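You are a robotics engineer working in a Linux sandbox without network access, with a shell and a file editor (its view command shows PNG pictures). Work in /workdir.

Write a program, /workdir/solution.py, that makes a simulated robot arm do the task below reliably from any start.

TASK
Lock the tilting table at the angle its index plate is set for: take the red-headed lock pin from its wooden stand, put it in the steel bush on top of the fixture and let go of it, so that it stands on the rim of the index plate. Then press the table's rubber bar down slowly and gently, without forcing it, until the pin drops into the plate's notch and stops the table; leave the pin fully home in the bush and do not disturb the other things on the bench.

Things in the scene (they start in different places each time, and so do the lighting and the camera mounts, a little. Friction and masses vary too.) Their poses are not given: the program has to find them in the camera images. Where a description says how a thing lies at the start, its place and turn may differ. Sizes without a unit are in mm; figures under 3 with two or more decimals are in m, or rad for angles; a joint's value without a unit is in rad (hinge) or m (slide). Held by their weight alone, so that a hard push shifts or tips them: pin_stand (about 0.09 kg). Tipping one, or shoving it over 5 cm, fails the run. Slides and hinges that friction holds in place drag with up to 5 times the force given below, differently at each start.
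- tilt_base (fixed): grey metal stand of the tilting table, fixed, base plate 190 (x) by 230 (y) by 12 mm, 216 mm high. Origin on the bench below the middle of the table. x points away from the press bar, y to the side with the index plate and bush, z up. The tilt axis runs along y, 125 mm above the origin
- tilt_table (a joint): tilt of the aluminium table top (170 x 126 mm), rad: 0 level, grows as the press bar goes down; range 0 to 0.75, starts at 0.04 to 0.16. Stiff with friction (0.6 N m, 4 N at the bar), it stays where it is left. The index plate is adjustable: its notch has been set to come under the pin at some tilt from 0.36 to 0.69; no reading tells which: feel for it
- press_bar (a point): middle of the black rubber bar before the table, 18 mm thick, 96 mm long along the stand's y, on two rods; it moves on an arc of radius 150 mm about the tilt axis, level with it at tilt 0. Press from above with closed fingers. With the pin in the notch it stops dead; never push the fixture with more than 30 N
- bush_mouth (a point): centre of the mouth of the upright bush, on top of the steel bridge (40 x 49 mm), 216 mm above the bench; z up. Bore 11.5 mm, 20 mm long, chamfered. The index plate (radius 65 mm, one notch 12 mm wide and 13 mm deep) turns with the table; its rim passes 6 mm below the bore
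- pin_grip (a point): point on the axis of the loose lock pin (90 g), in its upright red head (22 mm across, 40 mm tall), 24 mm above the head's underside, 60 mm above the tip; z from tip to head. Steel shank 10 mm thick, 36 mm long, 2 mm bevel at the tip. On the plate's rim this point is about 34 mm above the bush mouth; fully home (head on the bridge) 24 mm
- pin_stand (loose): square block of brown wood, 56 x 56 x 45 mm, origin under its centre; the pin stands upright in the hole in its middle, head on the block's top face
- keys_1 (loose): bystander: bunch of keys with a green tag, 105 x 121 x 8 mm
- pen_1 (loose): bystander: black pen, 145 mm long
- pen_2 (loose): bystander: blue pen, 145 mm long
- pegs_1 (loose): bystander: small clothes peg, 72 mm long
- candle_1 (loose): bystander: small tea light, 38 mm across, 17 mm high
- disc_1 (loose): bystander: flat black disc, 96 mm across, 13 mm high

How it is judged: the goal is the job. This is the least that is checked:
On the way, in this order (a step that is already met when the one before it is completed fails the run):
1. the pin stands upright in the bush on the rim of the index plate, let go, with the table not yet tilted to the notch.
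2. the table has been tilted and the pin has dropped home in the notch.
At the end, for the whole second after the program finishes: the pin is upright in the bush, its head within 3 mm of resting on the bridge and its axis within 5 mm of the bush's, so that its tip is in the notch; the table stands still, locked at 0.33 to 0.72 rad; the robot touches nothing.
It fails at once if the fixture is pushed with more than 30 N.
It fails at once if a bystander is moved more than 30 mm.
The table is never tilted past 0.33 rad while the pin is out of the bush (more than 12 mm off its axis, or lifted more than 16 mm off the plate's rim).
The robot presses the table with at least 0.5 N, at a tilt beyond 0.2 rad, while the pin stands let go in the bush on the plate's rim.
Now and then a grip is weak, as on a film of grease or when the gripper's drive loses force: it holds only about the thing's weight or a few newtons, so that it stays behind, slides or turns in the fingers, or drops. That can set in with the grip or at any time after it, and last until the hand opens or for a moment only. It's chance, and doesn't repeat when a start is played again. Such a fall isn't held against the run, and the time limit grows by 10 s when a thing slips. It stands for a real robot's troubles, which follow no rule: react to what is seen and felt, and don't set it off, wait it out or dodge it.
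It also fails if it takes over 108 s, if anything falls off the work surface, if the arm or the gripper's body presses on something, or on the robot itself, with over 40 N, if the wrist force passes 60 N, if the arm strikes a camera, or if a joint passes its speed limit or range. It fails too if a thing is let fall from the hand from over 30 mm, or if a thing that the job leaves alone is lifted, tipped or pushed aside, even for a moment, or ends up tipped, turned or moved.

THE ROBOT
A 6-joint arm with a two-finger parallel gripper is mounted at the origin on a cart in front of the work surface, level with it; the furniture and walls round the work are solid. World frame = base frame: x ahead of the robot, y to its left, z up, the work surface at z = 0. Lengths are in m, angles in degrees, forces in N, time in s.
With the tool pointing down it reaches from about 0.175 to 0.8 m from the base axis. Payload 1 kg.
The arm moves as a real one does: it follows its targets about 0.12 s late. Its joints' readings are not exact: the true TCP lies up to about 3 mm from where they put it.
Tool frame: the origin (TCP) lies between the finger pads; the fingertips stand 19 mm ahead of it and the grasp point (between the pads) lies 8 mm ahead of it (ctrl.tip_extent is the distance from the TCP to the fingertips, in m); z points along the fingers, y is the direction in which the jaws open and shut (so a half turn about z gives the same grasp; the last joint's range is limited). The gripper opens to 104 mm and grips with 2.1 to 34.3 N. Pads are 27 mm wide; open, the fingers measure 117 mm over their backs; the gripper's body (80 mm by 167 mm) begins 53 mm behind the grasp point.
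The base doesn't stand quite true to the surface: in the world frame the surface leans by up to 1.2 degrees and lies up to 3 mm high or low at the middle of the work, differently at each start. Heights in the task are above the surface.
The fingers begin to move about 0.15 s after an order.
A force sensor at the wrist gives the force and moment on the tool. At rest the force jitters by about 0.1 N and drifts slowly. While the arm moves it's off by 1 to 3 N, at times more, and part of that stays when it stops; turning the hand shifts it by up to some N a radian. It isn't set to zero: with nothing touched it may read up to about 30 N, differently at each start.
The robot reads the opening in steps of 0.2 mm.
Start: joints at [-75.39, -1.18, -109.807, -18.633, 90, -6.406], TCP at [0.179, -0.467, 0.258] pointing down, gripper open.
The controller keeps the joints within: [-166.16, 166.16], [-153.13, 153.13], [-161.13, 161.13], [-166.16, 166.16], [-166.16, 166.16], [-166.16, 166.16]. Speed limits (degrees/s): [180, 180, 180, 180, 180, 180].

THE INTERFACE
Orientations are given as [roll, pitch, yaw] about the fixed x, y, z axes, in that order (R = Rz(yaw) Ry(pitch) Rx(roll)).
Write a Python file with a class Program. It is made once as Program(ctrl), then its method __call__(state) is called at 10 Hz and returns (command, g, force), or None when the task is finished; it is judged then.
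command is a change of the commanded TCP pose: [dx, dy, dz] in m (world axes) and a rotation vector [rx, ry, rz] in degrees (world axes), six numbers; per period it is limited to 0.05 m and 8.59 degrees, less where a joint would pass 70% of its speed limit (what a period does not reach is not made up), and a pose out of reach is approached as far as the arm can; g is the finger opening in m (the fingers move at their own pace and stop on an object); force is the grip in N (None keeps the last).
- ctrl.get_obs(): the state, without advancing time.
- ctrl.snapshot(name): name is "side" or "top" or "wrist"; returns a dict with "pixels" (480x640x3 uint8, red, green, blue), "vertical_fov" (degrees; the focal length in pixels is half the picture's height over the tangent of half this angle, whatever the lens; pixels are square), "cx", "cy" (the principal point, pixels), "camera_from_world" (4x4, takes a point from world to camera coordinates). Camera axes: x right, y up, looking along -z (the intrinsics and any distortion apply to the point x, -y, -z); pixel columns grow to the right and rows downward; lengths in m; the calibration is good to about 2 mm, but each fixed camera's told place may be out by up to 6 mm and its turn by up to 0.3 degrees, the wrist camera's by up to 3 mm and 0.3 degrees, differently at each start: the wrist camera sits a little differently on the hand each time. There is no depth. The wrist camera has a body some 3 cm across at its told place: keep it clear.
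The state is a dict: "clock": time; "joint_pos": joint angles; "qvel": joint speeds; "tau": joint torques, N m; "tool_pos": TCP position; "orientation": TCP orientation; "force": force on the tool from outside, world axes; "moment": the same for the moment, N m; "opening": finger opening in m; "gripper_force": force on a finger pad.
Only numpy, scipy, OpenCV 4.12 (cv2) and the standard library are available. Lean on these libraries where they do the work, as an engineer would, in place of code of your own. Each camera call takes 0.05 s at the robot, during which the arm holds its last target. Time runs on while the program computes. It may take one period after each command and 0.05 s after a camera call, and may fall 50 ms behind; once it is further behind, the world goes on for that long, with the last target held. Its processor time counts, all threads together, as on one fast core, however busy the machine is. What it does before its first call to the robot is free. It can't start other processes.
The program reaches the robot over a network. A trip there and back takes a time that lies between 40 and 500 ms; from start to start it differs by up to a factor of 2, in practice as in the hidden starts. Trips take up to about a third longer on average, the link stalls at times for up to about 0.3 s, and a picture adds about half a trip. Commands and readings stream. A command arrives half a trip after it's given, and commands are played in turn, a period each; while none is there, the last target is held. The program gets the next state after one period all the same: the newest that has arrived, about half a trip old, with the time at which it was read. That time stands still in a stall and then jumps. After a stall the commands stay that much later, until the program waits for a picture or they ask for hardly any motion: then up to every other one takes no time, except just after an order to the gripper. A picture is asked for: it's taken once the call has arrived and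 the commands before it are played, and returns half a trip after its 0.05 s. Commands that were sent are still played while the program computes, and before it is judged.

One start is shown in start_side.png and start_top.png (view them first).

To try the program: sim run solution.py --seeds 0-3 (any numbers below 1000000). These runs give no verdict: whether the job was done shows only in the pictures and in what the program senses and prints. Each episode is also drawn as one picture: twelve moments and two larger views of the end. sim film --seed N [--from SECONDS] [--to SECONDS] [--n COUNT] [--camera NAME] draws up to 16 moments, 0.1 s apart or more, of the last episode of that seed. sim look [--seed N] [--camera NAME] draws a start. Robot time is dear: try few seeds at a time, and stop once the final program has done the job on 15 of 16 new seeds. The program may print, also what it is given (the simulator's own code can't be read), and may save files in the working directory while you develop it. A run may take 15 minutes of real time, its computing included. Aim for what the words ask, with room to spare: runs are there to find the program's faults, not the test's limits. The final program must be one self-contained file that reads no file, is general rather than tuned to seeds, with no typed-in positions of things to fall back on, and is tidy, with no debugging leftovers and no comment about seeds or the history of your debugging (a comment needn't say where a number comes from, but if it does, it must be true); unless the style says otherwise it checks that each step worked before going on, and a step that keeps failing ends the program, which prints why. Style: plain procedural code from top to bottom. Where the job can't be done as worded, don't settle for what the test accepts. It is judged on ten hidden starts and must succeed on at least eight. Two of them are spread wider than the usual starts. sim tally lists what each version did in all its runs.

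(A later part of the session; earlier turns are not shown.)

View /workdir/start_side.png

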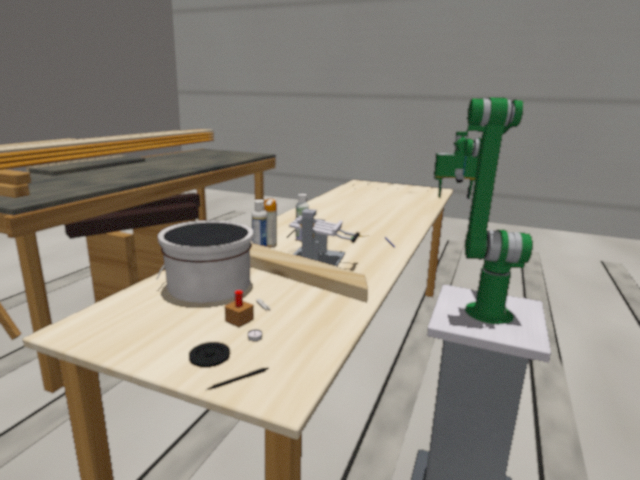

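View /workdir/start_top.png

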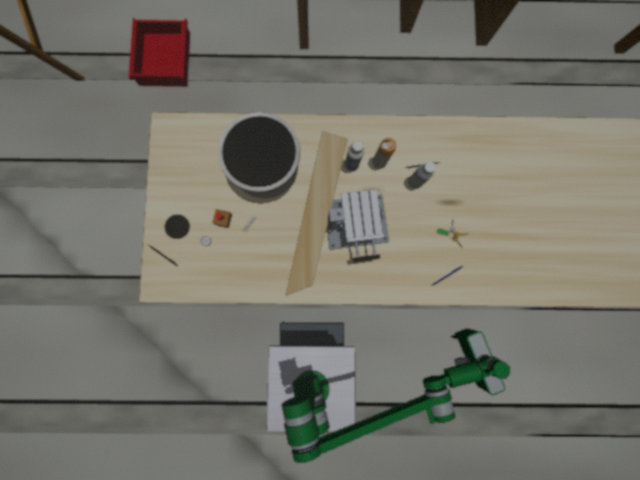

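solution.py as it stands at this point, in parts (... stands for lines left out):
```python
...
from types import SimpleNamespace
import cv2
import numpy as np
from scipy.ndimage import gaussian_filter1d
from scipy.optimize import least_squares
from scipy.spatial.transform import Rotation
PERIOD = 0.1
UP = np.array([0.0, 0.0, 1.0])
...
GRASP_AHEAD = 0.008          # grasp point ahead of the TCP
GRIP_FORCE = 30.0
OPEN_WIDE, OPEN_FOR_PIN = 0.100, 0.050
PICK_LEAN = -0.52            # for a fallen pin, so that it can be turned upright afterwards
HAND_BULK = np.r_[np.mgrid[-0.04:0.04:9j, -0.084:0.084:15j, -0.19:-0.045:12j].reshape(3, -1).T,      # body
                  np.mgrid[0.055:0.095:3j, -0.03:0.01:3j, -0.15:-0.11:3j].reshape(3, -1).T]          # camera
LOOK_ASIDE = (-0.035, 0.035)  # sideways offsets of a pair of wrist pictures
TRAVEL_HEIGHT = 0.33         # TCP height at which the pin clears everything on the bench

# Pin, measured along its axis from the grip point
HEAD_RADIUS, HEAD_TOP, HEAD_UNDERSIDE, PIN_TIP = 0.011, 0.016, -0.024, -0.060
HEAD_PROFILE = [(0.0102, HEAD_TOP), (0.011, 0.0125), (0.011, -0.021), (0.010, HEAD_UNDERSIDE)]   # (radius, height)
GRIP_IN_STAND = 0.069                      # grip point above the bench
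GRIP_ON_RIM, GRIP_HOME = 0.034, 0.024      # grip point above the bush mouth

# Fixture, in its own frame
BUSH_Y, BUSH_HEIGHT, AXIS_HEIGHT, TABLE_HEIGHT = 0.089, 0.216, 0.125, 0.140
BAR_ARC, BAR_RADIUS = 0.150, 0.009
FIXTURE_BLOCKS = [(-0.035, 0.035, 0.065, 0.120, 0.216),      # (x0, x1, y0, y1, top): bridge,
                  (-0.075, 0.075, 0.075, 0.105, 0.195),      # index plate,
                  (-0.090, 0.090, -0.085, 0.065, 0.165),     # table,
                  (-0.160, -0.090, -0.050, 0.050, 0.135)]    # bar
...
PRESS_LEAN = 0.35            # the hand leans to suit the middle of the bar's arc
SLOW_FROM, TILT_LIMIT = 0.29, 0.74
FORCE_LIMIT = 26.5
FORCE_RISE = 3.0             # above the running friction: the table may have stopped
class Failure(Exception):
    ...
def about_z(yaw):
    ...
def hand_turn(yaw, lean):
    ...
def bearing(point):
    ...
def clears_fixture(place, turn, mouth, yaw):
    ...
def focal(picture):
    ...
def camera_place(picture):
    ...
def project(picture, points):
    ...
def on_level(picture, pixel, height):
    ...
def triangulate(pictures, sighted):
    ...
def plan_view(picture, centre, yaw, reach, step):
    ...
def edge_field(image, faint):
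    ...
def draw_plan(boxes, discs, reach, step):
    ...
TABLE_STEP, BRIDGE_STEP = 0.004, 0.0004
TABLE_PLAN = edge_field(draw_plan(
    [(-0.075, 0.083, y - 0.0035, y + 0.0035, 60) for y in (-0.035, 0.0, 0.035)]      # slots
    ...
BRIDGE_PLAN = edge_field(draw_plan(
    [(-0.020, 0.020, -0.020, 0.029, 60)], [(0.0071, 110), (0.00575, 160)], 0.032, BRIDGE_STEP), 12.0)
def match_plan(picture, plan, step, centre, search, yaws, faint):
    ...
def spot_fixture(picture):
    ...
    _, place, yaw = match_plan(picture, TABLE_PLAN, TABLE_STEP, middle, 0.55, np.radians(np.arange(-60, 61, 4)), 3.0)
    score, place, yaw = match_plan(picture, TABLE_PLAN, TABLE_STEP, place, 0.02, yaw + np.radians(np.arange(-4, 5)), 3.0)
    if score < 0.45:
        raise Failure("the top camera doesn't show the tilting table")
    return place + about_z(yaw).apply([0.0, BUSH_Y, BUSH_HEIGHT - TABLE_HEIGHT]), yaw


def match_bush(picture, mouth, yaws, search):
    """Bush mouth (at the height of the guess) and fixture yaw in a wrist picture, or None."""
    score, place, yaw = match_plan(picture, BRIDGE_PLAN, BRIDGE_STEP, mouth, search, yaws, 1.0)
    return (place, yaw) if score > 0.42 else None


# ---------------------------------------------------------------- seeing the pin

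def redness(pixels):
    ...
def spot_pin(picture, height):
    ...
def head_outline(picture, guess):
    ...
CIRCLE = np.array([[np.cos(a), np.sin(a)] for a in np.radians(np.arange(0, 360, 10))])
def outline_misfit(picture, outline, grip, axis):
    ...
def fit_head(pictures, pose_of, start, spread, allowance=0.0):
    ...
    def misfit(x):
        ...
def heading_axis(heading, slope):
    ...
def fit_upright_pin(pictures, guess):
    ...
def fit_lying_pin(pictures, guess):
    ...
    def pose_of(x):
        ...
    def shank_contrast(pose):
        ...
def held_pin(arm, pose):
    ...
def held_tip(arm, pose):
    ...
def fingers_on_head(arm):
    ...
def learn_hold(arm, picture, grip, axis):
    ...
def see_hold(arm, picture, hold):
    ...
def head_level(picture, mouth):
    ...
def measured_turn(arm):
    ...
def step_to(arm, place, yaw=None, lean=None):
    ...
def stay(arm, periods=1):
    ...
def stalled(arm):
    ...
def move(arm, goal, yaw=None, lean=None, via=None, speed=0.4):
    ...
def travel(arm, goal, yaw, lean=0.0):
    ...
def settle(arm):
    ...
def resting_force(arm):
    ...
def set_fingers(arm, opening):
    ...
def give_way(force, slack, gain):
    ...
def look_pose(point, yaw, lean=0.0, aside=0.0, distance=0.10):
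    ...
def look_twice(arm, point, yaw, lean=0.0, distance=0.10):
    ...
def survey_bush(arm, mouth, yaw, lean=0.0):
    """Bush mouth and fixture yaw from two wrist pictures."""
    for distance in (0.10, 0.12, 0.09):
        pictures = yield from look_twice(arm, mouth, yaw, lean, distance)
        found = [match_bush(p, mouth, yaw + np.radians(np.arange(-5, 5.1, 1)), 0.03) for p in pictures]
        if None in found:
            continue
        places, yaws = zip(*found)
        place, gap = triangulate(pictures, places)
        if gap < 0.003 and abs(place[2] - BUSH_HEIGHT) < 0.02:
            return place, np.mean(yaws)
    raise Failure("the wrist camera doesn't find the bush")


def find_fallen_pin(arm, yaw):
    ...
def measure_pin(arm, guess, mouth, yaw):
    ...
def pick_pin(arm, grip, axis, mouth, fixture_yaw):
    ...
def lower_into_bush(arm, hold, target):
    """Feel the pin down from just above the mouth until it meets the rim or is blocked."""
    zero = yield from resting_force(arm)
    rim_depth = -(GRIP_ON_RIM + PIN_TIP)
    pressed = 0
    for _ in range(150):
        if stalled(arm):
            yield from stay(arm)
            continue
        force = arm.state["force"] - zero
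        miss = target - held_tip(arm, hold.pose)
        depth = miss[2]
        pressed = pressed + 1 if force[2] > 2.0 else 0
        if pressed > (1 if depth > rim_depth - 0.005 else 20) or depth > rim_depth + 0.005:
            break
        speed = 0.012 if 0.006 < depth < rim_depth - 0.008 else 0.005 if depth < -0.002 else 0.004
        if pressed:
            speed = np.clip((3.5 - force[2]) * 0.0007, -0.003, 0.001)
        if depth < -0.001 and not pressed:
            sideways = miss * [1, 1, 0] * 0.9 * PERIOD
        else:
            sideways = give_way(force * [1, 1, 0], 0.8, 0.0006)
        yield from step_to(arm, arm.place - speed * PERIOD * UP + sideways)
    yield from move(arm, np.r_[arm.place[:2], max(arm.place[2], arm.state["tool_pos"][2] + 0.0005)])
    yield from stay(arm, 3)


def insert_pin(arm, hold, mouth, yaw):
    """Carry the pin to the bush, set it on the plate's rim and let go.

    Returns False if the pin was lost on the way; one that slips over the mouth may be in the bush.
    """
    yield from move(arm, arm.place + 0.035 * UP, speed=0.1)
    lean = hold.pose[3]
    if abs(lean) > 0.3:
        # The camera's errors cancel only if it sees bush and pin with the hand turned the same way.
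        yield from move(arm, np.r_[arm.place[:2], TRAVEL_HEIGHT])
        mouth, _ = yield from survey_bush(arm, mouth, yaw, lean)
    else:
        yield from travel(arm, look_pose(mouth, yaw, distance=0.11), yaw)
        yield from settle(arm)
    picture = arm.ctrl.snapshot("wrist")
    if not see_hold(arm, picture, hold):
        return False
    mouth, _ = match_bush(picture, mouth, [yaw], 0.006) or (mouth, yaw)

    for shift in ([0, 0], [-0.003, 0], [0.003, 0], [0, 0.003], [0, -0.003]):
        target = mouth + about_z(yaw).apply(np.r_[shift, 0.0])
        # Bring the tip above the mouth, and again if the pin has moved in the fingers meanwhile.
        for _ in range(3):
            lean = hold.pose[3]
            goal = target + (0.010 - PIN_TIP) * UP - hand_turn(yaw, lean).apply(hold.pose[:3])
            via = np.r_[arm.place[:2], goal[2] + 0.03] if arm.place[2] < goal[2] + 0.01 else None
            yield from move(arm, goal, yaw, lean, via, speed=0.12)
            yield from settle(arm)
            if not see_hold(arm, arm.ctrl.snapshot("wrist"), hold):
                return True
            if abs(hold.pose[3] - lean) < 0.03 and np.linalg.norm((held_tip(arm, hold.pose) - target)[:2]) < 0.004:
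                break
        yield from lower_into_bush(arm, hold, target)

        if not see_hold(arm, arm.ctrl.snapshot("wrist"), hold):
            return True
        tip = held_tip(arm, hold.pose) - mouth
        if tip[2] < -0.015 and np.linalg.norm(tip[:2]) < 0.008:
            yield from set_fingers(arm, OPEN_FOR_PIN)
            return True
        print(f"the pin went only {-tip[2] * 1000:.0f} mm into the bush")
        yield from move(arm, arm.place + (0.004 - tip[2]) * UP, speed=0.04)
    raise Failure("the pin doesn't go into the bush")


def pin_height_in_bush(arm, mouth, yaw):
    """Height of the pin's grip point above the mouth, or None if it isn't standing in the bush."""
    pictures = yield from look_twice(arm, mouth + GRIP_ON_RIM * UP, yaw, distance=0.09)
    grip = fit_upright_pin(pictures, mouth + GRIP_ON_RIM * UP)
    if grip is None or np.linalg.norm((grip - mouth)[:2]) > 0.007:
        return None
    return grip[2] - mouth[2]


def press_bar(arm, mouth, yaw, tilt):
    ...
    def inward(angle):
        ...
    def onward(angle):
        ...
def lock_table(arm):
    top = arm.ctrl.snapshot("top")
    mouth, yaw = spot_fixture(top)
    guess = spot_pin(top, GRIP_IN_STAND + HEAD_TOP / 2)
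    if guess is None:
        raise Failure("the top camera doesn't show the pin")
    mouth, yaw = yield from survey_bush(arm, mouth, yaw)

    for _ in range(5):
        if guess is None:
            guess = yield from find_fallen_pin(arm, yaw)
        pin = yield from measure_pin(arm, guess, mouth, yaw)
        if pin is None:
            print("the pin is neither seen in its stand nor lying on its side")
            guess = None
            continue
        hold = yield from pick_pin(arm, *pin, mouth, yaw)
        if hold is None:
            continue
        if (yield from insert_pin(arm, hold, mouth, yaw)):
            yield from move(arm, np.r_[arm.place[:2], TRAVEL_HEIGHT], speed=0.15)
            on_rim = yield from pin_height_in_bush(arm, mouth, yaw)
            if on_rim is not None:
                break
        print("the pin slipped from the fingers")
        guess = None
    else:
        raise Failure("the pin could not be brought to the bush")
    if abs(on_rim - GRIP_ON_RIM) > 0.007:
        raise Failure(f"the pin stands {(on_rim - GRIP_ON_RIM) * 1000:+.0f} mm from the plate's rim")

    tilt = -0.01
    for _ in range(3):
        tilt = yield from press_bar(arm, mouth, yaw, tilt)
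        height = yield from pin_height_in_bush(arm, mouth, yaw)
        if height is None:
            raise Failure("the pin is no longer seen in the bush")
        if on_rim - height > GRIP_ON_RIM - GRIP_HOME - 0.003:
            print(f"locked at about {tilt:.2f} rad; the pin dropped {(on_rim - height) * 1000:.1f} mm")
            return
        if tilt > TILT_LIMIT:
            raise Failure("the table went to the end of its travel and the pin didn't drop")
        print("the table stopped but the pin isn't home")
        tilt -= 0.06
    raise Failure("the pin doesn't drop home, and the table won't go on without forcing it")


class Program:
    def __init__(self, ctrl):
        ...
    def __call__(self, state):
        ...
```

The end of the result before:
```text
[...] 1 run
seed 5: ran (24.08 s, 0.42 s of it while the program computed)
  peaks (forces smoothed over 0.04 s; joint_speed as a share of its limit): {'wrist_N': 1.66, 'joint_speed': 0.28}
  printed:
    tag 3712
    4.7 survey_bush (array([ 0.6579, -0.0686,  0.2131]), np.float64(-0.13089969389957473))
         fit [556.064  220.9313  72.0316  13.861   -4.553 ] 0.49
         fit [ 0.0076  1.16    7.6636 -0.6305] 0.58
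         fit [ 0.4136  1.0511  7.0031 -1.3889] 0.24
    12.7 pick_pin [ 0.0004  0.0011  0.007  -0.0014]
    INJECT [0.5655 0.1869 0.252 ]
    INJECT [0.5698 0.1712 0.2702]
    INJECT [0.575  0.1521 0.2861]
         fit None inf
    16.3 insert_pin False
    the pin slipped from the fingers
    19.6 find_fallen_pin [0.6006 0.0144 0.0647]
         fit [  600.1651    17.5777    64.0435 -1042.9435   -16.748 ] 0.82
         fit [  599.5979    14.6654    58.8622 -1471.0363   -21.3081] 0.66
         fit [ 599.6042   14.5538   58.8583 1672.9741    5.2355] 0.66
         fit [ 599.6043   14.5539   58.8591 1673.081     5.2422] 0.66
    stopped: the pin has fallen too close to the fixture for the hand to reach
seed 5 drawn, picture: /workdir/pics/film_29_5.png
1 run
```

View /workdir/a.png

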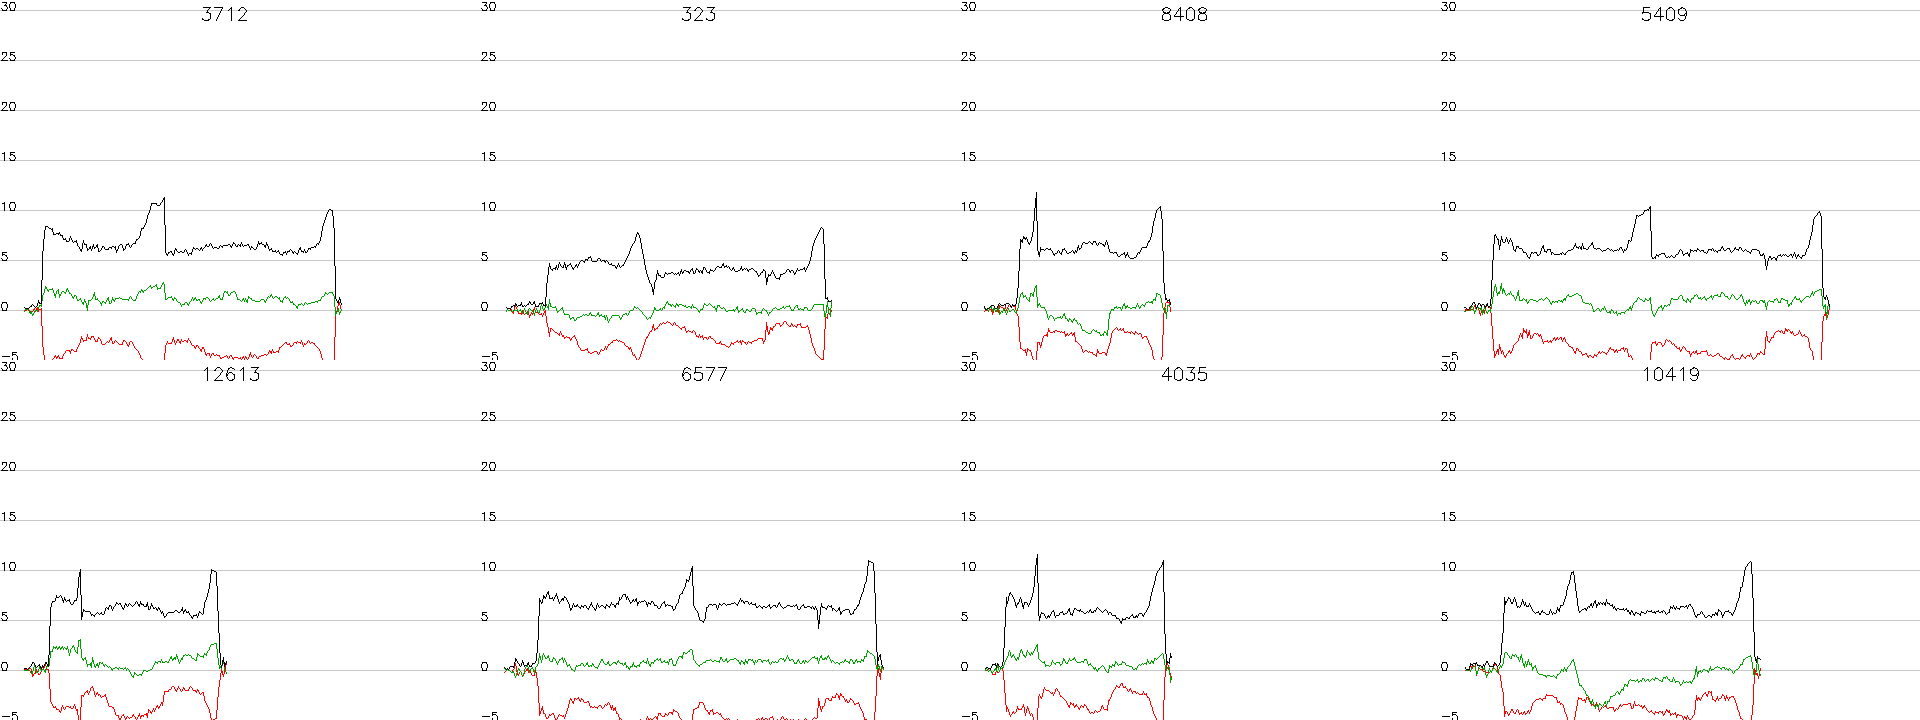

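```bash
cd /workdir; python3 - <<'E'
s=open('solution.py').read()
def sub(a,b):
    global s
    assert a in s,a
    s=s.replace(a,b)
def rep(a,b,new):
    global s
    i=s.index(a);j=s.index(b,i);s=s[:i]+new+s[j:]
rep("def insert_pin","def pin_height_in_bush",'''def insert_pin(arm, hold, mouth, yaw):
    """Carry the pin to the bush, set it on the plate's rim and let go. Ends early if the pin is lost."""
    yield from move(arm, arm.place + 0.035 * UP, speed=0.1)
    if abs(hold.pose[3]) > 0.3:
        # The camera's errors cancel only if it sees bush and pin with the hand turned the same way.
        yield from move(arm, np.r_[arm.place[:2], TRAVEL_HEIGHT])
        mouth, _ = yield from survey_bush(arm, mouth, yaw, hold.pose[3])

    for shift in ([0, 0], [-0.003, 0], [0.003, 0], [0, 0.003], [0, -0.003]):
        target = mouth + about_z(yaw).apply(np.r_[shift, 0.0])
        # Bring the tip above the mouth, and again if the pin has moved in the fingers meanwhile.
        for _ in range(3):
            lean = hold.pose[3]
            goal = target + (HOVER - PIN_TIP) * UP - hand_turn(yaw, lean).apply(hold.pose[:3])
            yield from travel(arm, goal, yaw, lean)
            yield from settle(arm)
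            if not see_hold(arm, arm.ctrl.snapshot("wrist"), hold):
                return
            if abs(hold.pose[3] - lean) < 0.03 and np.linalg.norm((held_tip(arm, hold.pose) - target)[:2]) < 0.005:
                break
        yield from lower_into_bush(arm, hold, target)

        if not see_hold(arm, arm.ctrl.snapshot("wrist"), hold):
            return
        tip = held_tip(arm, hold.pose) - mouth
        if tip[2] < -0.015 and np.linalg.norm(tip[:2]) < 0.008:
            yield from set_fingers(arm, OPEN_FOR_PIN)
            return
        print(f"the pin went only {-tip[2] * 1000:.0f} mm into the bush")
        yield from move(arm, arm.place + (HOVER - tip[2]) * UP, speed=0.06)
    raise Failure("the pin doesn't go into the bush")


''')
sub("GRIP_IN_STAND =","HOVER = 0.030                              # tip above the mouth on arrival, with room for a pin that has slid\nGRIP_IN_STAND =")
sub("from just above the mouth until it meets the rim or is blocked","from above the mouth until it meets the rim, is blocked or is lost")
sub("or depth > rim_depth + 0.005:\n            break\n","or depth > rim_depth + 0.005:\n            break\n        if not fingers_on_head(arm):\n            break\n")
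sub("        speed = 0.012 if 0.006 < depth < rim_depth - 0.008 else 0.005 if depth < -0.002 else 0.004\n",
"""        # Slow where the tip can meet something: at the mouth and at the rim.
        speed = np.interp(depth, [-0.020, -0.007, 0.003, 0.006, rim_depth - 0.010, rim_depth - 0.006],
                          [0.020, 0.005, 0.004, 0.012, 0.012, 0.003])
""")
sub('''        if (yield from insert_pin(arm, hold, mouth, yaw)):
            yield from move(arm, np.r_[arm.place[:2], TRAVEL_HEIGHT], speed=0.15)
            on_rim = yield from pin_height_in_bush(arm, mouth, yaw)
            if on_rim is not None:
                break
''','''        yield from insert_pin(arm, hold, mouth, yaw)
        yield from move(arm, np.r_[arm.place[:2], TRAVEL_HEIGHT], speed=0.15)
        on_rim = yield from pin_height_in_bush(arm, mouth, yaw)
        if on_rim is not None:
            break
''')
sub('''def match_bush(picture, mouth, yaws, search):
    """Bush mouth (at the height of the guess) and fixture yaw in a wrist picture, or None."""
    score, place, yaw = match_plan(picture, BRIDGE_PLAN, BRIDGE_STEP, mouth, search, yaws, 1.0)
''','''def match_bush(picture, mouth, yaw):
    """Bush mouth (at the height of the guess) and fixture yaw in a wrist picture, or None."""
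    yaws = yaw + np.radians(np.arange(-5, 6))
    score, place, yaw = match_plan(picture, BRIDGE_PLAN, BRIDGE_STEP, mouth, 0.03, yaws, 1.0)
''')
sub("match_bush(p, mouth, yaw + np.radians(np.arange(-5, 5.1, 1)), 0.03) for p in","match_bush(picture, mouth, yaw) for picture in")
open('solution.py','w').write(s)
E
for a in "3 14" "9 50"; do set -- $a; (cat solution.py dbg.py inj.py; echo N0=$2) > t.py; sim run t.py --seeds $1 | grep -v -e '^ *match' ; done; cat solution.py
```

```text
seed 3: ran (91.81 s, 0.58 s of it while the program computed)
  peaks (forces smoothed over 0.04 s; joint_speed as a share of its limit): {'wrist_N': 11.32, 'joint_speed': 0.58}
  printed:
    tag 7617
    4.6 survey_bush (array([ 0.6558, -0.1443,  0.2167]), np.float64(0.043633231299858244))
         fit [544.0529 336.444   71.5022   8.6271 -20.0962] 0.38
         fit [ 0.4117  0.3482  6.8902 -2.6856] 0.66
         fit [ 0.5169  0.3352  6.6601 -1.4742] 0.12
    13.7 pick_pin [ 0.0005  0.0003  0.0067 -0.0015]
    INJECT [0.5446 0.3345 0.1657]
    INJECT [0.5451 0.3318 0.1789]
    INJECT [0.5455 0.328  0.1932]
         fit None inf
    18.2 insert_pin None
         fit None inf
    21.2 pin_height_in_bush None
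    the pin slipped from the fingers
    25.1 find_fallen_pin [0.5614 0.1669 0.014 ]
         fit [ 560.7066  162.6924   11.4841 1495.2818  -48.1172] 0.65
         fit [ 560.8577  166.5402   11.3119 1519.1585   -3.4114] 0.58
         fit [ 560.8577  166.5401   11.3119 1519.1798   -3.4083] 0.58
         fit [ 560.8577  166.5401   11.3118 1519.2336   -3.4006] 0.58
         fit [   2.4697    0.5451   12.6688 1055.3025] 0.52
         fit [   2.305     0.6944   12.8632 1057.3235] 0.12
    37.0 pick_pin [0.0023 0.0007 0.0129 1.0573]
    43.9 survey_bush (array([ 0.6546, -0.1442,  0.2163]), np.float64(0.043633231299858244))
         fit [   1.8828    0.4707   13.7044 1068.6289] 0.27
    54.6 lower_into_bush None
          tip [  0.1054   0.0443 -27.7452] maxF before rim [0.5136 0.6238 0.7595] end [-0.1636 -0.028   5.6178]
         fit [   1.9199    0.8467   13.7828 1072.8141] 0.25
    55.5 insert_pin None
         fit [ 656.0291 -144.7986  252.1108    2.6105   -3.806 ] 0.34
    59.8 pin_height_in_bush 0.03540746351222618
         head_level 0.03953426267337623 62.3
         head_level 0.0390595394494642 72.9
         head_level 0.029575443400837308 85.7
    86.8 press_bar 0.6302189909256569
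         fit [ 657.6472 -144.311   243.4791    0.8391   48.4017] 0.49
    90.2 pin_height_in_bush 0.02677578864123903
    locked at about 0.63 rad; the pin dropped 8.6 mm
seed 3 drawn, picture: /workdir/pics/film_30_3.png
1 run
seed 9: ran (54.61 s, 0.35 s of it while the program computed)
  peaks (forces smoothed over 0.04 s; joint_speed as a share of its limit): {'wrist_N': 11.81, 'joint_speed': 0.4}
  printed:
    tag 8408
    5.5 survey_bush (array([ 0.6394, -0.1213,  0.2172]), np.float64(0.15707963267948966))
         fit [436.8917 499.7488  68.2746  -8.3227   4.1704] 0.48
         fit [-0.6646  1.8047  8.0848 -0.0921] 0.56
         fit [-0.6825  1.5848  8.0316 -9.327 ] 0.27
    14.9 pick_pin [-0.0007  0.0016  0.008  -0.0093]
         fit [ -1.5384   1.8793   9.6861 -11.9029] 0.39
    28.6 lower_into_bush None
          tip [ -0.0274  -0.0258 -28.1153] maxF before rim [0.5427 0.5761 0.7187] end [0.1789 0.1419 4.7933]
         fit [ -1.4781   1.812    9.2193 -14.8951] 0.37
    29.4 insert_pin None
         fit [ 640.117  -120.4079  251.5338  -13.0391   14.5509] 0.44
    32.8 pin_height_in_bush 0.03434284722742201
         head_level 0.01954819387871708 35.3
         head_level 0.009590576464212065 48.1
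    49.1 press_bar 0.44243867882985516
         fit [ 642.2197 -120.8534  242.1702  -25.202    89.8588] 0.39
    53.1 pin_height_in_bush 0.02497921795048419
    locked at about 0.44 rad; the pin dropped 9.4 mm
seed 9 drawn, picture: /workdir/pics/film_31_9.png
1 run
"""Lock the tilting table: put the lock pin in the bush, then press the bar until the pin drops.

The job is written top to bottom in lock_table(). Functions that move the arm are generators that
yield one command per period. Lengths are in m, angles in rad, forces in N.
"""
from types import SimpleNamespace

import cv2
import numpy as np
from scipy.ndimage import gaussian_filter1d
from scipy.optimize import least_squares
from scipy.spatial.transform import Rotation

PERIOD = 0.1
UP = np.array([0.0, 0.0, 1.0])

# Hand
GRASP_AHEAD = 0.008          # grasp point ahead of the TCP
GRIP_FORCE = 30.0
OPEN_WIDE, OPEN_FOR_PIN = 0.100, 0.050
PICK_LEAN = -0.52            # for a fallen pin, so that it can be turned upright afterwards
HAND_BULK = np.r_[np.mgrid[-0.04:0.04:9j, -0.084:0.084:15j, -0.19:-0.045:12j].reshape(3, -1).T,      # body
                  np.mgrid[0.055:0.095:3j, -0.03:0.01:3j, -0.15:-0.11:3j].reshape(3, -1).T]          # camera
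LOOK_ASIDE = (-0.035, 0.035)  # sideways offsets of a pair of wrist pictures
TRAVEL_HEIGHT = 0.33         # TCP height at which the pin clears everything on the bench

# Pin, measured along its axis from the grip point
HEAD_RADIUS, HEAD_TOP, HEAD_UNDERSIDE, PIN_TIP = 0.011, 0.016, -0.024, -0.060
HEAD_PROFILE = [(0.0102, HEAD_TOP), (0.011, 0.0125), (0.011, -0.021), (0.010, HEAD_UNDERSIDE)]   # (radius, height)
HOVER = 0.030                              # tip above the mouth on arrival, with room for a pin that has slid
GRIP_IN_STAND = 0.069                      # grip point above the bench
GRIP_ON_RIM, GRIP_HOME = 0.034, 0.024      # grip point above the bush mouth

# Fixture, in its own frame
BUSH_Y, BUSH_HEIGHT, AXIS_HEIGHT, TABLE_HEIGHT = 0.089, 0.216, 0.125, 0.140
BAR_ARC, BAR_RADIUS = 0.150, 0.009
FIXTURE_BLOCKS = [(-0.035, 0.035, 0.065, 0.120, 0.216),      # (x0, x1, y0, y1, top): bridge,
                  (-0.075, 0.075, 0.075, 0.105, 0.195),      # index plate,
                  (-0.090, 0.090, -0.085, 0.065, 0.165),     # table,
                  (-0.160, -0.090, -0.050, 0.050, 0.135)]    # bar

# Pressing
PRESS_LEAN = 0.35            # the hand leans to suit the middle of the bar's arc
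SLOW_FROM, TILT_LIMIT = 0.29, 0.74
FORCE_LIMIT = 26.5
FORCE_RISE = 3.0             # above the running friction: the table may have stopped


class Failure(Exception):
    """A step that could not be done; the text says why."""


# ---------------------------------------------------------------- geometry

def about_z(yaw):
    return Rotation.from_euler("z", yaw)


def hand_turn(yaw, lean):
    """Fingers down and camera towards `yaw`; a positive lean swings the fingertips that way too."""
    return Rotation.from_euler("xyz", [np.pi, -lean, yaw])


def bearing(point):
    return np.arctan2(point[1], point[0])


def clears_fixture(place, turn, mouth, yaw):
    """True if the hand's body and camera stay clear of the fixture at this TCP pose and above it."""
    x, y, z = (about_z(-yaw).apply(place + turn.apply(HAND_BULK) - mouth) + [0.0, BUSH_Y, BUSH_HEIGHT]).T
    room = 0.01
    return not any(np.any((x > x0 - room) & (x < x1 + room) & (y > y0 - room) & (y < y1 + room) & (z < top + room))
                   for x0, x1, y0, y1, top in FIXTURE_BLOCKS)


def focal(picture):
    return picture["pixels"].shape[0] / 2 / np.tan(np.radians(picture["vertical_fov"]) / 2)


def camera_place(picture):
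    return np.linalg.inv(picture["camera_from_world"])[:3, 3]


def project(picture, points):
    """Pixel (column, row) of world points."""
    pose = picture["camera_from_world"]
    p = points @ pose[:3, :3].T + pose[:3, 3]
    return [picture["cx"], picture["cy"]] + focal(picture) * p[..., :2] / p[..., 2:] * [-1, 1]


def on_level(picture, pixel, height):
    """World point at the given height that is seen at a pixel."""
    ray = np.array([pixel[0] - picture["cx"], picture["cy"] - pixel[1], -focal(picture)])
    ray = picture["camera_from_world"][:3, :3].T @ ray
    eye = camera_place(picture)
    return eye + ray * (height - eye[2]) / ray[2]


def triangulate(pictures, sighted):
    """Where two cameras' lines of sight through the given points meet, and by how much they miss."""
    eyes = np.array([camera_place(picture) for picture in pictures])
    rays = np.array(sighted) - eyes
    lengths = np.linalg.lstsq(np.c_[rays[0], -rays[1]], eyes[1] - eyes[0], rcond=None)[0]
    ends = eyes + lengths[:, None] * rays
    return ends.mean(axis=0), np.linalg.norm(ends[0] - ends[1])


def plan_view(picture, centre, yaw, reach, step):
    """The level plane through `centre`, resampled: columns run along `yaw`, rows to its left."""
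    half = round(reach / step)
    corners = np.float32([[-1, -1], [1, -1], [1, 1], [-1, 1]]) * half
    world = centre + about_z(yaw).apply(np.c_[corners * step, np.zeros(4)])
    warp = cv2.getPerspectiveTransform(np.float32(project(picture, world)), corners + half)
    return cv2.warpPerspective(picture["pixels"], warp, (2 * half + 1,) * 2, borderMode=cv2.BORDER_REPLICATE)


# ---------------------------------------------------------------- seeing the fixture

def edge_field(image, faint):
    """Edge direction as a doubled angle, so that which side is brighter doesn't matter.

    Its size saturates for slopes above `faint`, which evens out light and shadow.
    """
    smooth = cv2.GaussianBlur(np.float32(image), (0, 0), 1.0)
    gx, gy = (cv2.Sobel(smooth, cv2.CV_32F, *order, scale=1 / 8) for order in ((1, 0), (0, 1)))
    return np.dstack([gx * gx - gy * gy, 2 * gx * gy]) / (gx * gx + gy * gy + faint ** 2)[..., None]


def draw_plan(boxes, discs, reach, step):
    """Plan drawing of boxes (x0, x1, y0, y1, shade) and of discs (radius, shade) at the origin."""
    fine = 5
    side = 2 * round(reach / step) + 1
    ticks = (np.arange(side * fine) - (side * fine - 1) / 2) * step / fine
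    x, y = np.meshgrid(ticks, ticks)
    drawing = np.zeros(x.shape, np.float32)
    for x0, x1, y0, y1, shade in boxes:
        drawing[(x > x0) & (x < x1) & (y > y0) & (y < y1)] = shade
    for radius, shade in discs:
        drawing[np.hypot(x, y) < radius] = shade
    return cv2.resize(drawing, (side, side), interpolation=cv2.INTER_AREA)


TABLE_STEP, BRIDGE_STEP = 0.004, 0.0004
TABLE_PLAN = edge_field(draw_plan(
    [(-0.075, 0.083, y - 0.0035, y + 0.0035, 60) for y in (-0.035, 0.0, 0.035)]      # slots
    + [(-0.161, -0.143, -0.047, 0.047, 100)], [], 0.172, TABLE_STEP), 8.0)           # bar
BRIDGE_PLAN = edge_field(draw_plan(
    [(-0.020, 0.020, -0.020, 0.029, 60)], [(0.0071, 110), (0.00575, 160)], 0.032, BRIDGE_STEP), 12.0)


def match_plan(picture, plan, step, centre, search, yaws, faint):
    """Best (score, place, yaw) of a plan on the level plane through `centre`."""
    half = plan.shape[0] // 2
    best = (-np.inf, centre, 0.0)
    for yaw in yaws:
        view = cv2.cvtColor(plan_view(picture, centre, yaw, half * step + search, step), cv2.COLOR_RGB2GRAY)
        scores = cv2.matchTemplate(edge_field(view, faint), plan, cv2.TM_CCORR)
        _, score, _, (col, row) = cv2.minMaxLoc(scores)
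        score /= np.linalg.norm(plan, axis=2).sum()
        if score > best[0]:
            peak = cv2.resize(cv2.getRectSubPix(scores, (5, 5), (col, row)), (45, 45), interpolation=cv2.INTER_CUBIC)
            shift = np.array([col, row]) + (np.array(cv2.minMaxLoc(peak)[3]) - 22) / 9 - scores.shape[0] // 2
            best = (score, centre + about_z(yaw).apply(np.r_[shift * step, 0.0]), yaw)
    return best


def spot_fixture(picture):
    """Rough bush mouth and fixture yaw from the top camera, searched for over the arm's reach."""
    middle = np.array([0.55, 0.0, TABLE_HEIGHT])
    _, place, yaw = match_plan(picture, TABLE_PLAN, TABLE_STEP, middle, 0.55, np.radians(np.arange(-60, 61, 4)), 3.0)
    score, place, yaw = match_plan(picture, TABLE_PLAN, TABLE_STEP, place, 0.02, yaw + np.radians(np.arange(-4, 5)), 3.0)
    if score < 0.45:
        raise Failure("the top camera doesn't show the tilting table")
    return place + about_z(yaw).apply([0.0, BUSH_Y, BUSH_HEIGHT - TABLE_HEIGHT]), yaw


def match_bush(picture, mouth, yaw):
    """Bush mouth (at the height of the guess) and fixture yaw in a wrist picture, or None."""
    yaws = yaw + np.radians(np.arange(-5, 6))
    score, place, yaw = match_plan(picture, BRIDGE_PLAN, BRIDGE_STEP, mouth, 0.03, yaws, 1.0)
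    return (place, yaw) if score > 0.42 else None


# ---------------------------------------------------------------- seeing the pin

def redness(pixels):
    """Large on the pin's head; near zero or less on grey, wood, orange and blue."""
    r, g, b = cv2.split(cv2.GaussianBlur(np.float32(pixels), (0, 0), 0.7))
    return np.minimum(r - g, r - 2 * g + b)


def spot_pin(picture, height):
    """Rough place of the red head within the arm's reach in the top camera, or None."""
    red = cv2.GaussianBlur(redness(picture["pixels"]), (0, 0), 1.2)
    angles = np.radians(np.arange(-80, 81, 5))
    reach = project(picture, np.c_[0.85 * np.cos(angles), 0.85 * np.sin(angles), np.full(len(angles), height)])
    within = cv2.fillPoly(np.zeros(red.shape, np.uint8), [np.int32(reach)], 1)
    _, peak, _, pixel = cv2.minMaxLoc(red, within)
    return on_level(picture, pixel, height) if peak > 15 else None


def head_outline(picture, guess):
    """Convex outline of the red patch nearest to where `guess` is seen in a wrist picture, or None."""
    # Hue tells red from brown wood even where glare has greyed the head's shaded side.
    r, g, b = cv2.split(cv2.GaussianBlur(np.float32(picture["pixels"]), (0, 0), 0.7))
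    mask = np.uint8((r - np.maximum(g, b) > np.maximum(12, 0.16 * r)) & (g - b < 0.27 * (r - b)))
    mask = cv2.morphologyEx(mask, cv2.MORPH_OPEN, np.ones((3, 3)))
    mask = cv2.morphologyEx(mask, cv2.MORPH_CLOSE, np.ones((7, 7)))
    width = 2 * HEAD_RADIUS * focal(picture) / np.linalg.norm(guess - camera_place(picture))
    patches = [c[:, 0] for c in cv2.findContours(mask, cv2.RETR_EXTERNAL, cv2.CHAIN_APPROX_NONE)[0]
               if 0.4 < cv2.contourArea(c) / width ** 2 < 4]
    if not patches:
        return None
    nearest = min(patches, key=lambda c: np.linalg.norm(c.mean(axis=0) - project(picture, guess)))

    # Move each point of the outline to where the colour is half way between head and background.
    hull = cv2.fillConvexPoly(np.zeros_like(mask), cv2.convexHull(nearest), 1)
    points = np.float32(cv2.findContours(hull, cv2.RETR_EXTERNAL, cv2.CHAIN_APPROX_NONE)[0][0][:, 0])
    along = np.roll(points, -4, axis=0) - np.roll(points, 4, axis=0)
    outward = along[:, ::-1] * [-1, 1] / np.linalg.norm(along, axis=1, keepdims=True)
    offsets = np.arange(-2.0, 3.6, 0.5)
    probes = np.float32(points[:, None] + outward[:, None] * offsets[:, None])
    colours = cv2.remap(np.float32(picture["pixels"]), probes, None, cv2.INTER_LINEAR)
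    change = colours[:, :1] - colours[:, -1:]
    share = ((colours - colours[:, -1:]) * change).sum(axis=2) / ((change ** 2).sum(axis=2) + 1e-6)
    edge = offsets[0] - 0.25 + 0.5 * np.clip(share, 0, 1).sum(axis=1)
    return gaussian_filter1d(points + outward * edge[:, None], 1.5, axis=0, mode="wrap")


CIRCLE = np.array([[np.cos(a), np.sin(a)] for a in np.radians(np.arange(0, 360, 10))])


def outline_misfit(picture, outline, grip, axis):
    """Pixels by which a head at this pose sticks out beyond the outline, in every direction."""
    across = np.linalg.svd(axis[None])[2][1:]
    rims = project(picture, np.concatenate([grip + radius * CIRCLE @ across + height * axis
                                            for radius, height in HEAD_PROFILE]))
    return (rims @ CIRCLE.T).max(axis=0) - (outline @ CIRCLE.T).max(axis=0)
< truncated lines 305-481 >
...ngers and wait until they have stopped."""
    arm.opening = opening
    seen = []
    for _ in range(25):
        yield from stay(arm)
        seen.append(arm.state["opening"])
        arrived = abs(seen[-1] - opening) < 0.002 or (opening == 0 and arm.state["gripper_force"] > GRIP_FORCE / 2)
        if len(seen) > 2 and arrived and np.ptp(seen[-2:]) < 0.0005:
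            return


def give_way(force, slack, gain):
    """Step for one period that eases a sideways force larger than `slack`, at `gain` m/s per N."""
    size = np.linalg.norm(force)
    return force / max(size, 1e-9) * np.clip(size - slack, 0.0, 5.0) * gain * PERIOD


def look_pose(point, yaw, lean=0.0, aside=0.0, distance=0.10):
    """TCP place from which the wrist camera sees a point clear of the fingers."""
    return point - hand_turn(yaw, lean).apply([0.025, aside, distance + 0.06 * np.sin(lean)])


def look_twice(arm, point, yaw, lean=0.0, distance=0.10):
    """Two wrist pictures of a point from either side, the nearer side first."""
    places = [look_pose(point, yaw, lean, aside, distance) for aside in LOOK_ASIDE]
    first, second = sorted(places, key=lambda place: np.linalg.norm(place - arm.place))
    if np.linalg.norm(first[:2] - arm.place[:2]) > 0.08:
        yield from travel(arm, first, yaw, lean)
    else:
        yield from move(arm, first, yaw, lean)
    yield from settle(arm)
    pictures = [arm.ctrl.snapshot("wrist")]
    yield from move(arm, second)
    yield from settle(arm)
    return pictures + [arm.ctrl.snapshot("wrist")]


# ---------------------------------------------------------------- the steps of the job

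def survey_bush(arm, mouth, yaw, lean=0.0):
    """Bush mouth and fixture yaw from two wrist pictures."""
    for distance in (0.10, 0.12, 0.09):
        pictures = yield from look_twice(arm, mouth, yaw, lean, distance)
        found = [match_bush(picture, mouth, yaw) for picture in pictures]
        if None in found:
            continue
        places, yaws = zip(*found)
        place, gap = triangulate(pictures, places)
        if gap < 0.003 and abs(place[2] - BUSH_HEIGHT) < 0.02:
            return place, np.mean(yaws)
    raise Failure("the wrist camera doesn't find the bush")


def find_fallen_pin(arm, yaw):
    """Rough place of a pin that has left the hand, once it lies still."""
    arm.opening = OPEN_WIDE
    place = None
    for _ in range(12):
        before, place = place, spot_pin(arm.ctrl.snapshot("top"), HEAD_RADIUS)
        if place is None:
            yield from travel(arm, np.r_[arm.home[:2], TRAVEL_HEIGHT], yaw)     # out of the camera's way
        elif before is not None and np.linalg.norm(place - before) < 0.006:
            break
        yield from stay(arm, 3)
    else:
        raise Failure("the pin has fallen out of sight or doesn't come to rest")
    pictures = yield from look_twice(arm, place, yaw, distance=TRAVEL_HEIGHT - place[2])
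    outlines = [head_outline(picture, place) for picture in pictures]
    if any(outline is None for outline in outlines):
        raise Failure("the wrist camera doesn't find the fallen pin")
    return triangulate(pictures, [on_level(p, o.mean(axis=0), 0.0) for p, o in zip(pictures, outlines)])[0]


def measure_pin(arm, guess, mouth, yaw):
    """(grip point, axis) of the pin, standing in its stand or lying on its side near `guess`, or None."""
    arm.opening = OPEN_WIDE
    near = all(clears_fixture(look_pose(guess, yaw, aside=aside), hand_turn(yaw, 0.0), mouth, yaw)
               for aside in LOOK_ASIDE) and np.linalg.norm((guess - mouth)[:2]) > 0.15
    pictures = yield from look_twice(arm, guess, yaw, distance=0.10 if near else max(0.10, 0.26 - guess[2]))
    grip = fit_upright_pin(pictures, guess)
    if grip is not None and abs(grip[2] - GRIP_IN_STAND) < 0.025:
        return grip, UP
    return fit_lying_pin(pictures, guess)


def pick_pin(arm, grip, axis, mouth, fixture_yaw):
    """Grasp the pin's head and lift it a little. Returns its hold, or None after putting it back."""
    upright = axis[2] > 0.9
    if upright:
        yaw, lean, opening, speed = fixture_yaw, 0.0, OPEN_FOR_PIN, 0.04
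        goal = grip + GRASP_AHEAD * UP
    else:
        # Camera towards the head, as far as the last joint allows; the closing pads line the pin up.
        arm_yaw = bearing(grip) - 0.1
        yaw = arm_yaw + np.clip((bearing(axis) - arm_yaw + np.pi) % (2 * np.pi) - np.pi, -2.75, 2.75)
        lean, speed = PICK_LEAN, 0.015
        opening = 0.032 + 0.05 * abs(np.sin(yaw - bearing(axis)))      # narrow, to spare what lies beside it
        goal = grip + 0.006 * UP - hand_turn(yaw, lean).apply([0.0, 0.0, GRASP_AHEAD])
        if not clears_fixture(goal, hand_turn(yaw, lean), mouth, fixture_yaw):
            raise Failure("the pin has fallen too close to the fixture for the hand to reach")
        yield from move(arm, np.r_[goal[:2], max(arm.place[2], 0.22)], yaw, lean)

    arm.opening = opening
    yield from move(arm, goal + 0.04 * UP, yaw, lean, speed=0.2)
    yield from settle(arm)
    zero = arm.state["force"]
    while arm.place[2] > goal[2] + 1e-6:
        if np.linalg.norm(arm.state["force"] - zero) > 6.0:
            blocked = arm.state["tool_pos"][2] - goal[2] > 0.011
            yield from move(arm, np.r_[goal[:2], arm.state["tool_pos"][2] + (0.05 if blocked else 0.001)])
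            if blocked:
                print("the hand touched something on the way down to the pin")
                return None
            break
        yield from step_to(arm, np.r_[goal[:2], max(goal[2], arm.place[2] - speed * PERIOD)])
    yield from stay(arm, 2)
    yield from set_fingers(arm, 0.0)

    # The lift leaves the shank in the stand's hole, so a pin that slips stays where it was.
    bottom = arm.place
    hold = learn_hold(arm, arm.ctrl.snapshot("wrist"), grip, axis)
    if hold is not None:
        yield from move(arm, bottom + 0.018 * UP, speed=0.05)
        yield from settle(arm)
        grasped = hold.pose
        held = see_hold(arm, arm.ctrl.snapshot("wrist"), hold) and arm.state["gripper_force"] > GRIP_FORCE / 2
        if held and np.linalg.norm(hold.pose[:3] - grasped[:3]) < 0.003:
            return hold
        yield from move(arm, bottom, speed=0.04)
    print("the grip on the pin didn't hold")
    yield from set_fingers(arm, opening)
    yield from move(arm, bottom + 0.07 * UP, speed=0.15)
    return None


def lower_into_bush(arm, hold, target):
    """Feel the pin down from above the mouth until it meets the rim, is blocked or is lost."""
    zero = yield from resting_force(arm)
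    rim_depth = -(GRIP_ON_RIM + PIN_TIP)
    pressed = 0
    for _ in range(150):
        if stalled(arm):
            yield from stay(arm)
            continue
        force = arm.state["force"] - zero
        miss = target - held_tip(arm, hold.pose)
        depth = miss[2]
        pressed = pressed + 1 if force[2] > 2.0 else 0
        if pressed > (1 if depth > rim_depth - 0.005 else 20) or depth > rim_depth + 0.005:
            break
        if not fingers_on_head(arm):
            break
        # Slow where the tip can meet something: at the mouth and at the rim.
        speed = np.interp(depth, [-0.020, -0.007, 0.003, 0.006, rim_depth - 0.010, rim_depth - 0.006],
                          [0.020, 0.005, 0.004, 0.012, 0.012, 0.003])
        if pressed:
            speed = np.clip((3.5 - force[2]) * 0.0007, -0.003, 0.001)
        if depth < -0.001 and not pressed:
            sideways = miss * [1, 1, 0] * 0.9 * PERIOD
        else:
            sideways = give_way(force * [1, 1, 0], 0.8, 0.0006)
        yield from step_to(arm, arm.place - speed * PERIOD * UP + sideways)
    yield from move(arm, np.r_[arm.place[:2], max(arm.place[2], arm.state["tool_pos"][2] + 0.0005)])
    yield from stay(arm, 3)


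def insert_pin(arm, hold, mouth, yaw):
    """Carry the pin to the bush, set it on the plate's rim and let go. Ends early if the pin is lost."""
    yield from move(arm, arm.place + 0.035 * UP, speed=0.1)
    if abs(hold.pose[3]) > 0.3:
        # The camera's errors cancel only if it sees bush and pin with the hand turned the same way.
        yield from move(arm, np.r_[arm.place[:2], TRAVEL_HEIGHT])
        mouth, _ = yield from survey_bush(arm, mouth, yaw, hold.pose[3])

    for shift in ([0, 0], [-0.003, 0], [0.003, 0], [0, 0.003], [0, -0.003]):
        target = mouth + about_z(yaw).apply(np.r_[shift, 0.0])
        # Bring the tip above the mouth, and again if the pin has moved in the fingers meanwhile.
        for _ in range(3):
            lean = hold.pose[3]
            goal = target + (HOVER - PIN_TIP) * UP - hand_turn(yaw, lean).apply(hold.pose[:3])
            yield from travel(arm, goal, yaw, lean)
            yield from settle(arm)
            if not see_hold(arm, arm.ctrl.snapshot("wrist"), hold):
                return
            if abs(hold.pose[3] - lean) < 0.03 and np.linalg.norm((held_tip(arm, hold.pose) - target)[:2]) < 0.005:
                break
        yield from lower_into_bush(arm, hold, target)

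        if not see_hold(arm, arm.ctrl.snapshot("wrist"), hold):
            return
        tip = held_tip(arm, hold.pose) - mouth
        if tip[2] < -0.015 and np.linalg.norm(tip[:2]) < 0.008:
            yield from set_fingers(arm, OPEN_FOR_PIN)
            return
        print(f"the pin went only {-tip[2] * 1000:.0f} mm into the bush")
        yield from move(arm, arm.place + (HOVER - tip[2]) * UP, speed=0.06)
    raise Failure("the pin doesn't go into the bush")


def pin_height_in_bush(arm, mouth, yaw):
    """Height of the pin's grip point above the mouth, or None if it isn't standing in the bush."""
    pictures = yield from look_twice(arm, mouth + GRIP_ON_RIM * UP, yaw, distance=0.09)
    grip = fit_upright_pin(pictures, mouth + GRIP_ON_RIM * UP)
    if grip is None or np.linalg.norm((grip - mouth)[:2]) > 0.007:
        return None
    return grip[2] - mouth[2]


def press_bar(arm, mouth, yaw, tilt):
    """Press the bar down its arc, from a tilt clear of it, until the table stops. Returns that tilt."""
    pivot = mouth + about_z(yaw).apply([0.0, -BUSH_Y, AXIS_HEIGHT - BUSH_HEIGHT])
    to_bar = hand_turn(yaw, PRESS_LEAN).apply([0.0, 0.0, arm.ctrl.tip_extent + BAR_RADIUS])

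    def inward(angle):
        return heading_axis(yaw, angle)

    def onward(angle):
        return heading_axis(yaw, angle - np.pi / 2)

    arm.opening = 0.0
    start = pivot - BAR_ARC * inward(tilt) - to_bar
    yield from travel(arm, start + 0.02 * UP, yaw, PRESS_LEAN)
    yield from move(arm, start, speed=0.05)
    yield from settle(arm)
    level = head_level(arm.ctrl.snapshot("side"), mouth)
    zero = yield from resting_force(arm)

    friction = []
    drift = np.zeros(3)
    watch_from = max(SLOW_FROM, tilt + 0.08)
    while True:
        if stalled(arm):
            yield from stay(arm)
            continue
        force = arm.state["force"] - zero
        push, size = -force @ onward(tilt), np.linalg.norm(force)
        bar = arm.state["tool_pos"] + to_bar - pivot
        reached = np.arctan2(-bar[2], np.linalg.norm(bar[:2]))
        if reached > TILT_LIMIT or tilt > TILT_LIMIT + 0.1:
            break
        if size > FORCE_LIMIT or (tilt > watch_from and push > np.median(friction[-40:]) + FORCE_RISE):
            # A stiff spot feels like the stop at first: the side camera tells whether the pin is down.
            tilt -= 0.005
            yield from step_to(arm, pivot - BAR_ARC * inward(tilt) - to_bar + drift)
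            now = head_level(arm.ctrl.snapshot("side"), mouth)
            if size > FORCE_LIMIT or level is None or now is None or level - now > 0.006:
                break
            friction += [push] * 25
            yield from stay(arm)
            continue
        if push > 2.0 or not friction:
            friction.append(push)
        speed = np.clip((FORCE_LIMIT + 1 - size) * 0.0006, 0.0008, 0.003 if tilt > SLOW_FROM else 0.010)
        tilt += speed * PERIOD / BAR_ARC
        drift += give_way(force + push * onward(tilt), 1.5, 0.0003)
        drift *= min(1.0, 0.006 / max(np.linalg.norm(drift), 1e-9))
        yield from step_to(arm, pivot - BAR_ARC * inward(tilt) - to_bar + drift)

    yield from move(arm, arm.place - 0.03 * onward(PRESS_LEAN), speed=0.06)
    return reached


def lock_table(arm):
    top = arm.ctrl.snapshot("top")
    mouth, yaw = spot_fixture(top)
    guess = spot_pin(top, GRIP_IN_STAND + HEAD_TOP / 2)
    if guess is None:
        raise Failure("the top camera doesn't show the pin")
    mouth, yaw = yield from survey_bush(arm, mouth, yaw)

    for _ in range(5):
        if guess is None:
            guess = yield from find_fallen_pin(arm, yaw)
        pin = yield from measure_pin(arm, guess, mouth, yaw)
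        if pin is None:
            print("the pin is neither seen in its stand nor lying on its side")
            guess = None
            continue
        hold = yield from pick_pin(arm, *pin, mouth, yaw)
        if hold is None:
            continue
        yield from insert_pin(arm, hold, mouth, yaw)
        yield from move(arm, np.r_[arm.place[:2], TRAVEL_HEIGHT], speed=0.15)
        on_rim = yield from pin_height_in_bush(arm, mouth, yaw)
        if on_rim is not None:
            break
        print("the pin slipped from the fingers")
        guess = None
    else:
        raise Failure("the pin could not be brought to the bush")
    if abs(on_rim - GRIP_ON_RIM) > 0.007:
        raise Failure(f"the pin stands {(on_rim - GRIP_ON_RIM) * 1000:+.0f} mm from the plate's rim")

    tilt = -0.01
    for _ in range(3):
        tilt = yield from press_bar(arm, mouth, yaw, tilt)
        height = yield from pin_height_in_bush(arm, mouth, yaw)
        if height is None:
            raise Failure("the pin is no longer seen in the bush")
        if on_rim - height > GRIP_ON_RIM - GRIP_HOME - 0.003:
            print(f"locked at about {tilt:.2f} rad; the pin dropped {(on_rim - height) * 1000:.1f} mm")
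            return
        if tilt > TILT_LIMIT:
            raise Failure("the table went to the end of its travel and the pin didn't drop")
        print("the table stopped but the pin isn't home")
        tilt -= 0.06
    raise Failure("the pin doesn't drop home, and the table won't go on without forcing it")


class Program:
    def __init__(self, ctrl):
        state = ctrl.get_obs()
        self.arm = SimpleNamespace(ctrl=ctrl, state=state, last_clock=-1.0, opening=OPEN_WIDE, lean=0.0,
                                   home=state["tool_pos"].copy(), place=state["tool_pos"].copy(),
                                   yaw=np.radians(state["orientation"][2]))
        self.arm.turn = measured_turn(self.arm)
        self.job = lock_table(self.arm)

    def __call__(self, state):
        self.arm.state = state
        try:
            return next(self.job, None)
        except Failure as reason:
            print(f"stopped: {reason}")
            return None
```

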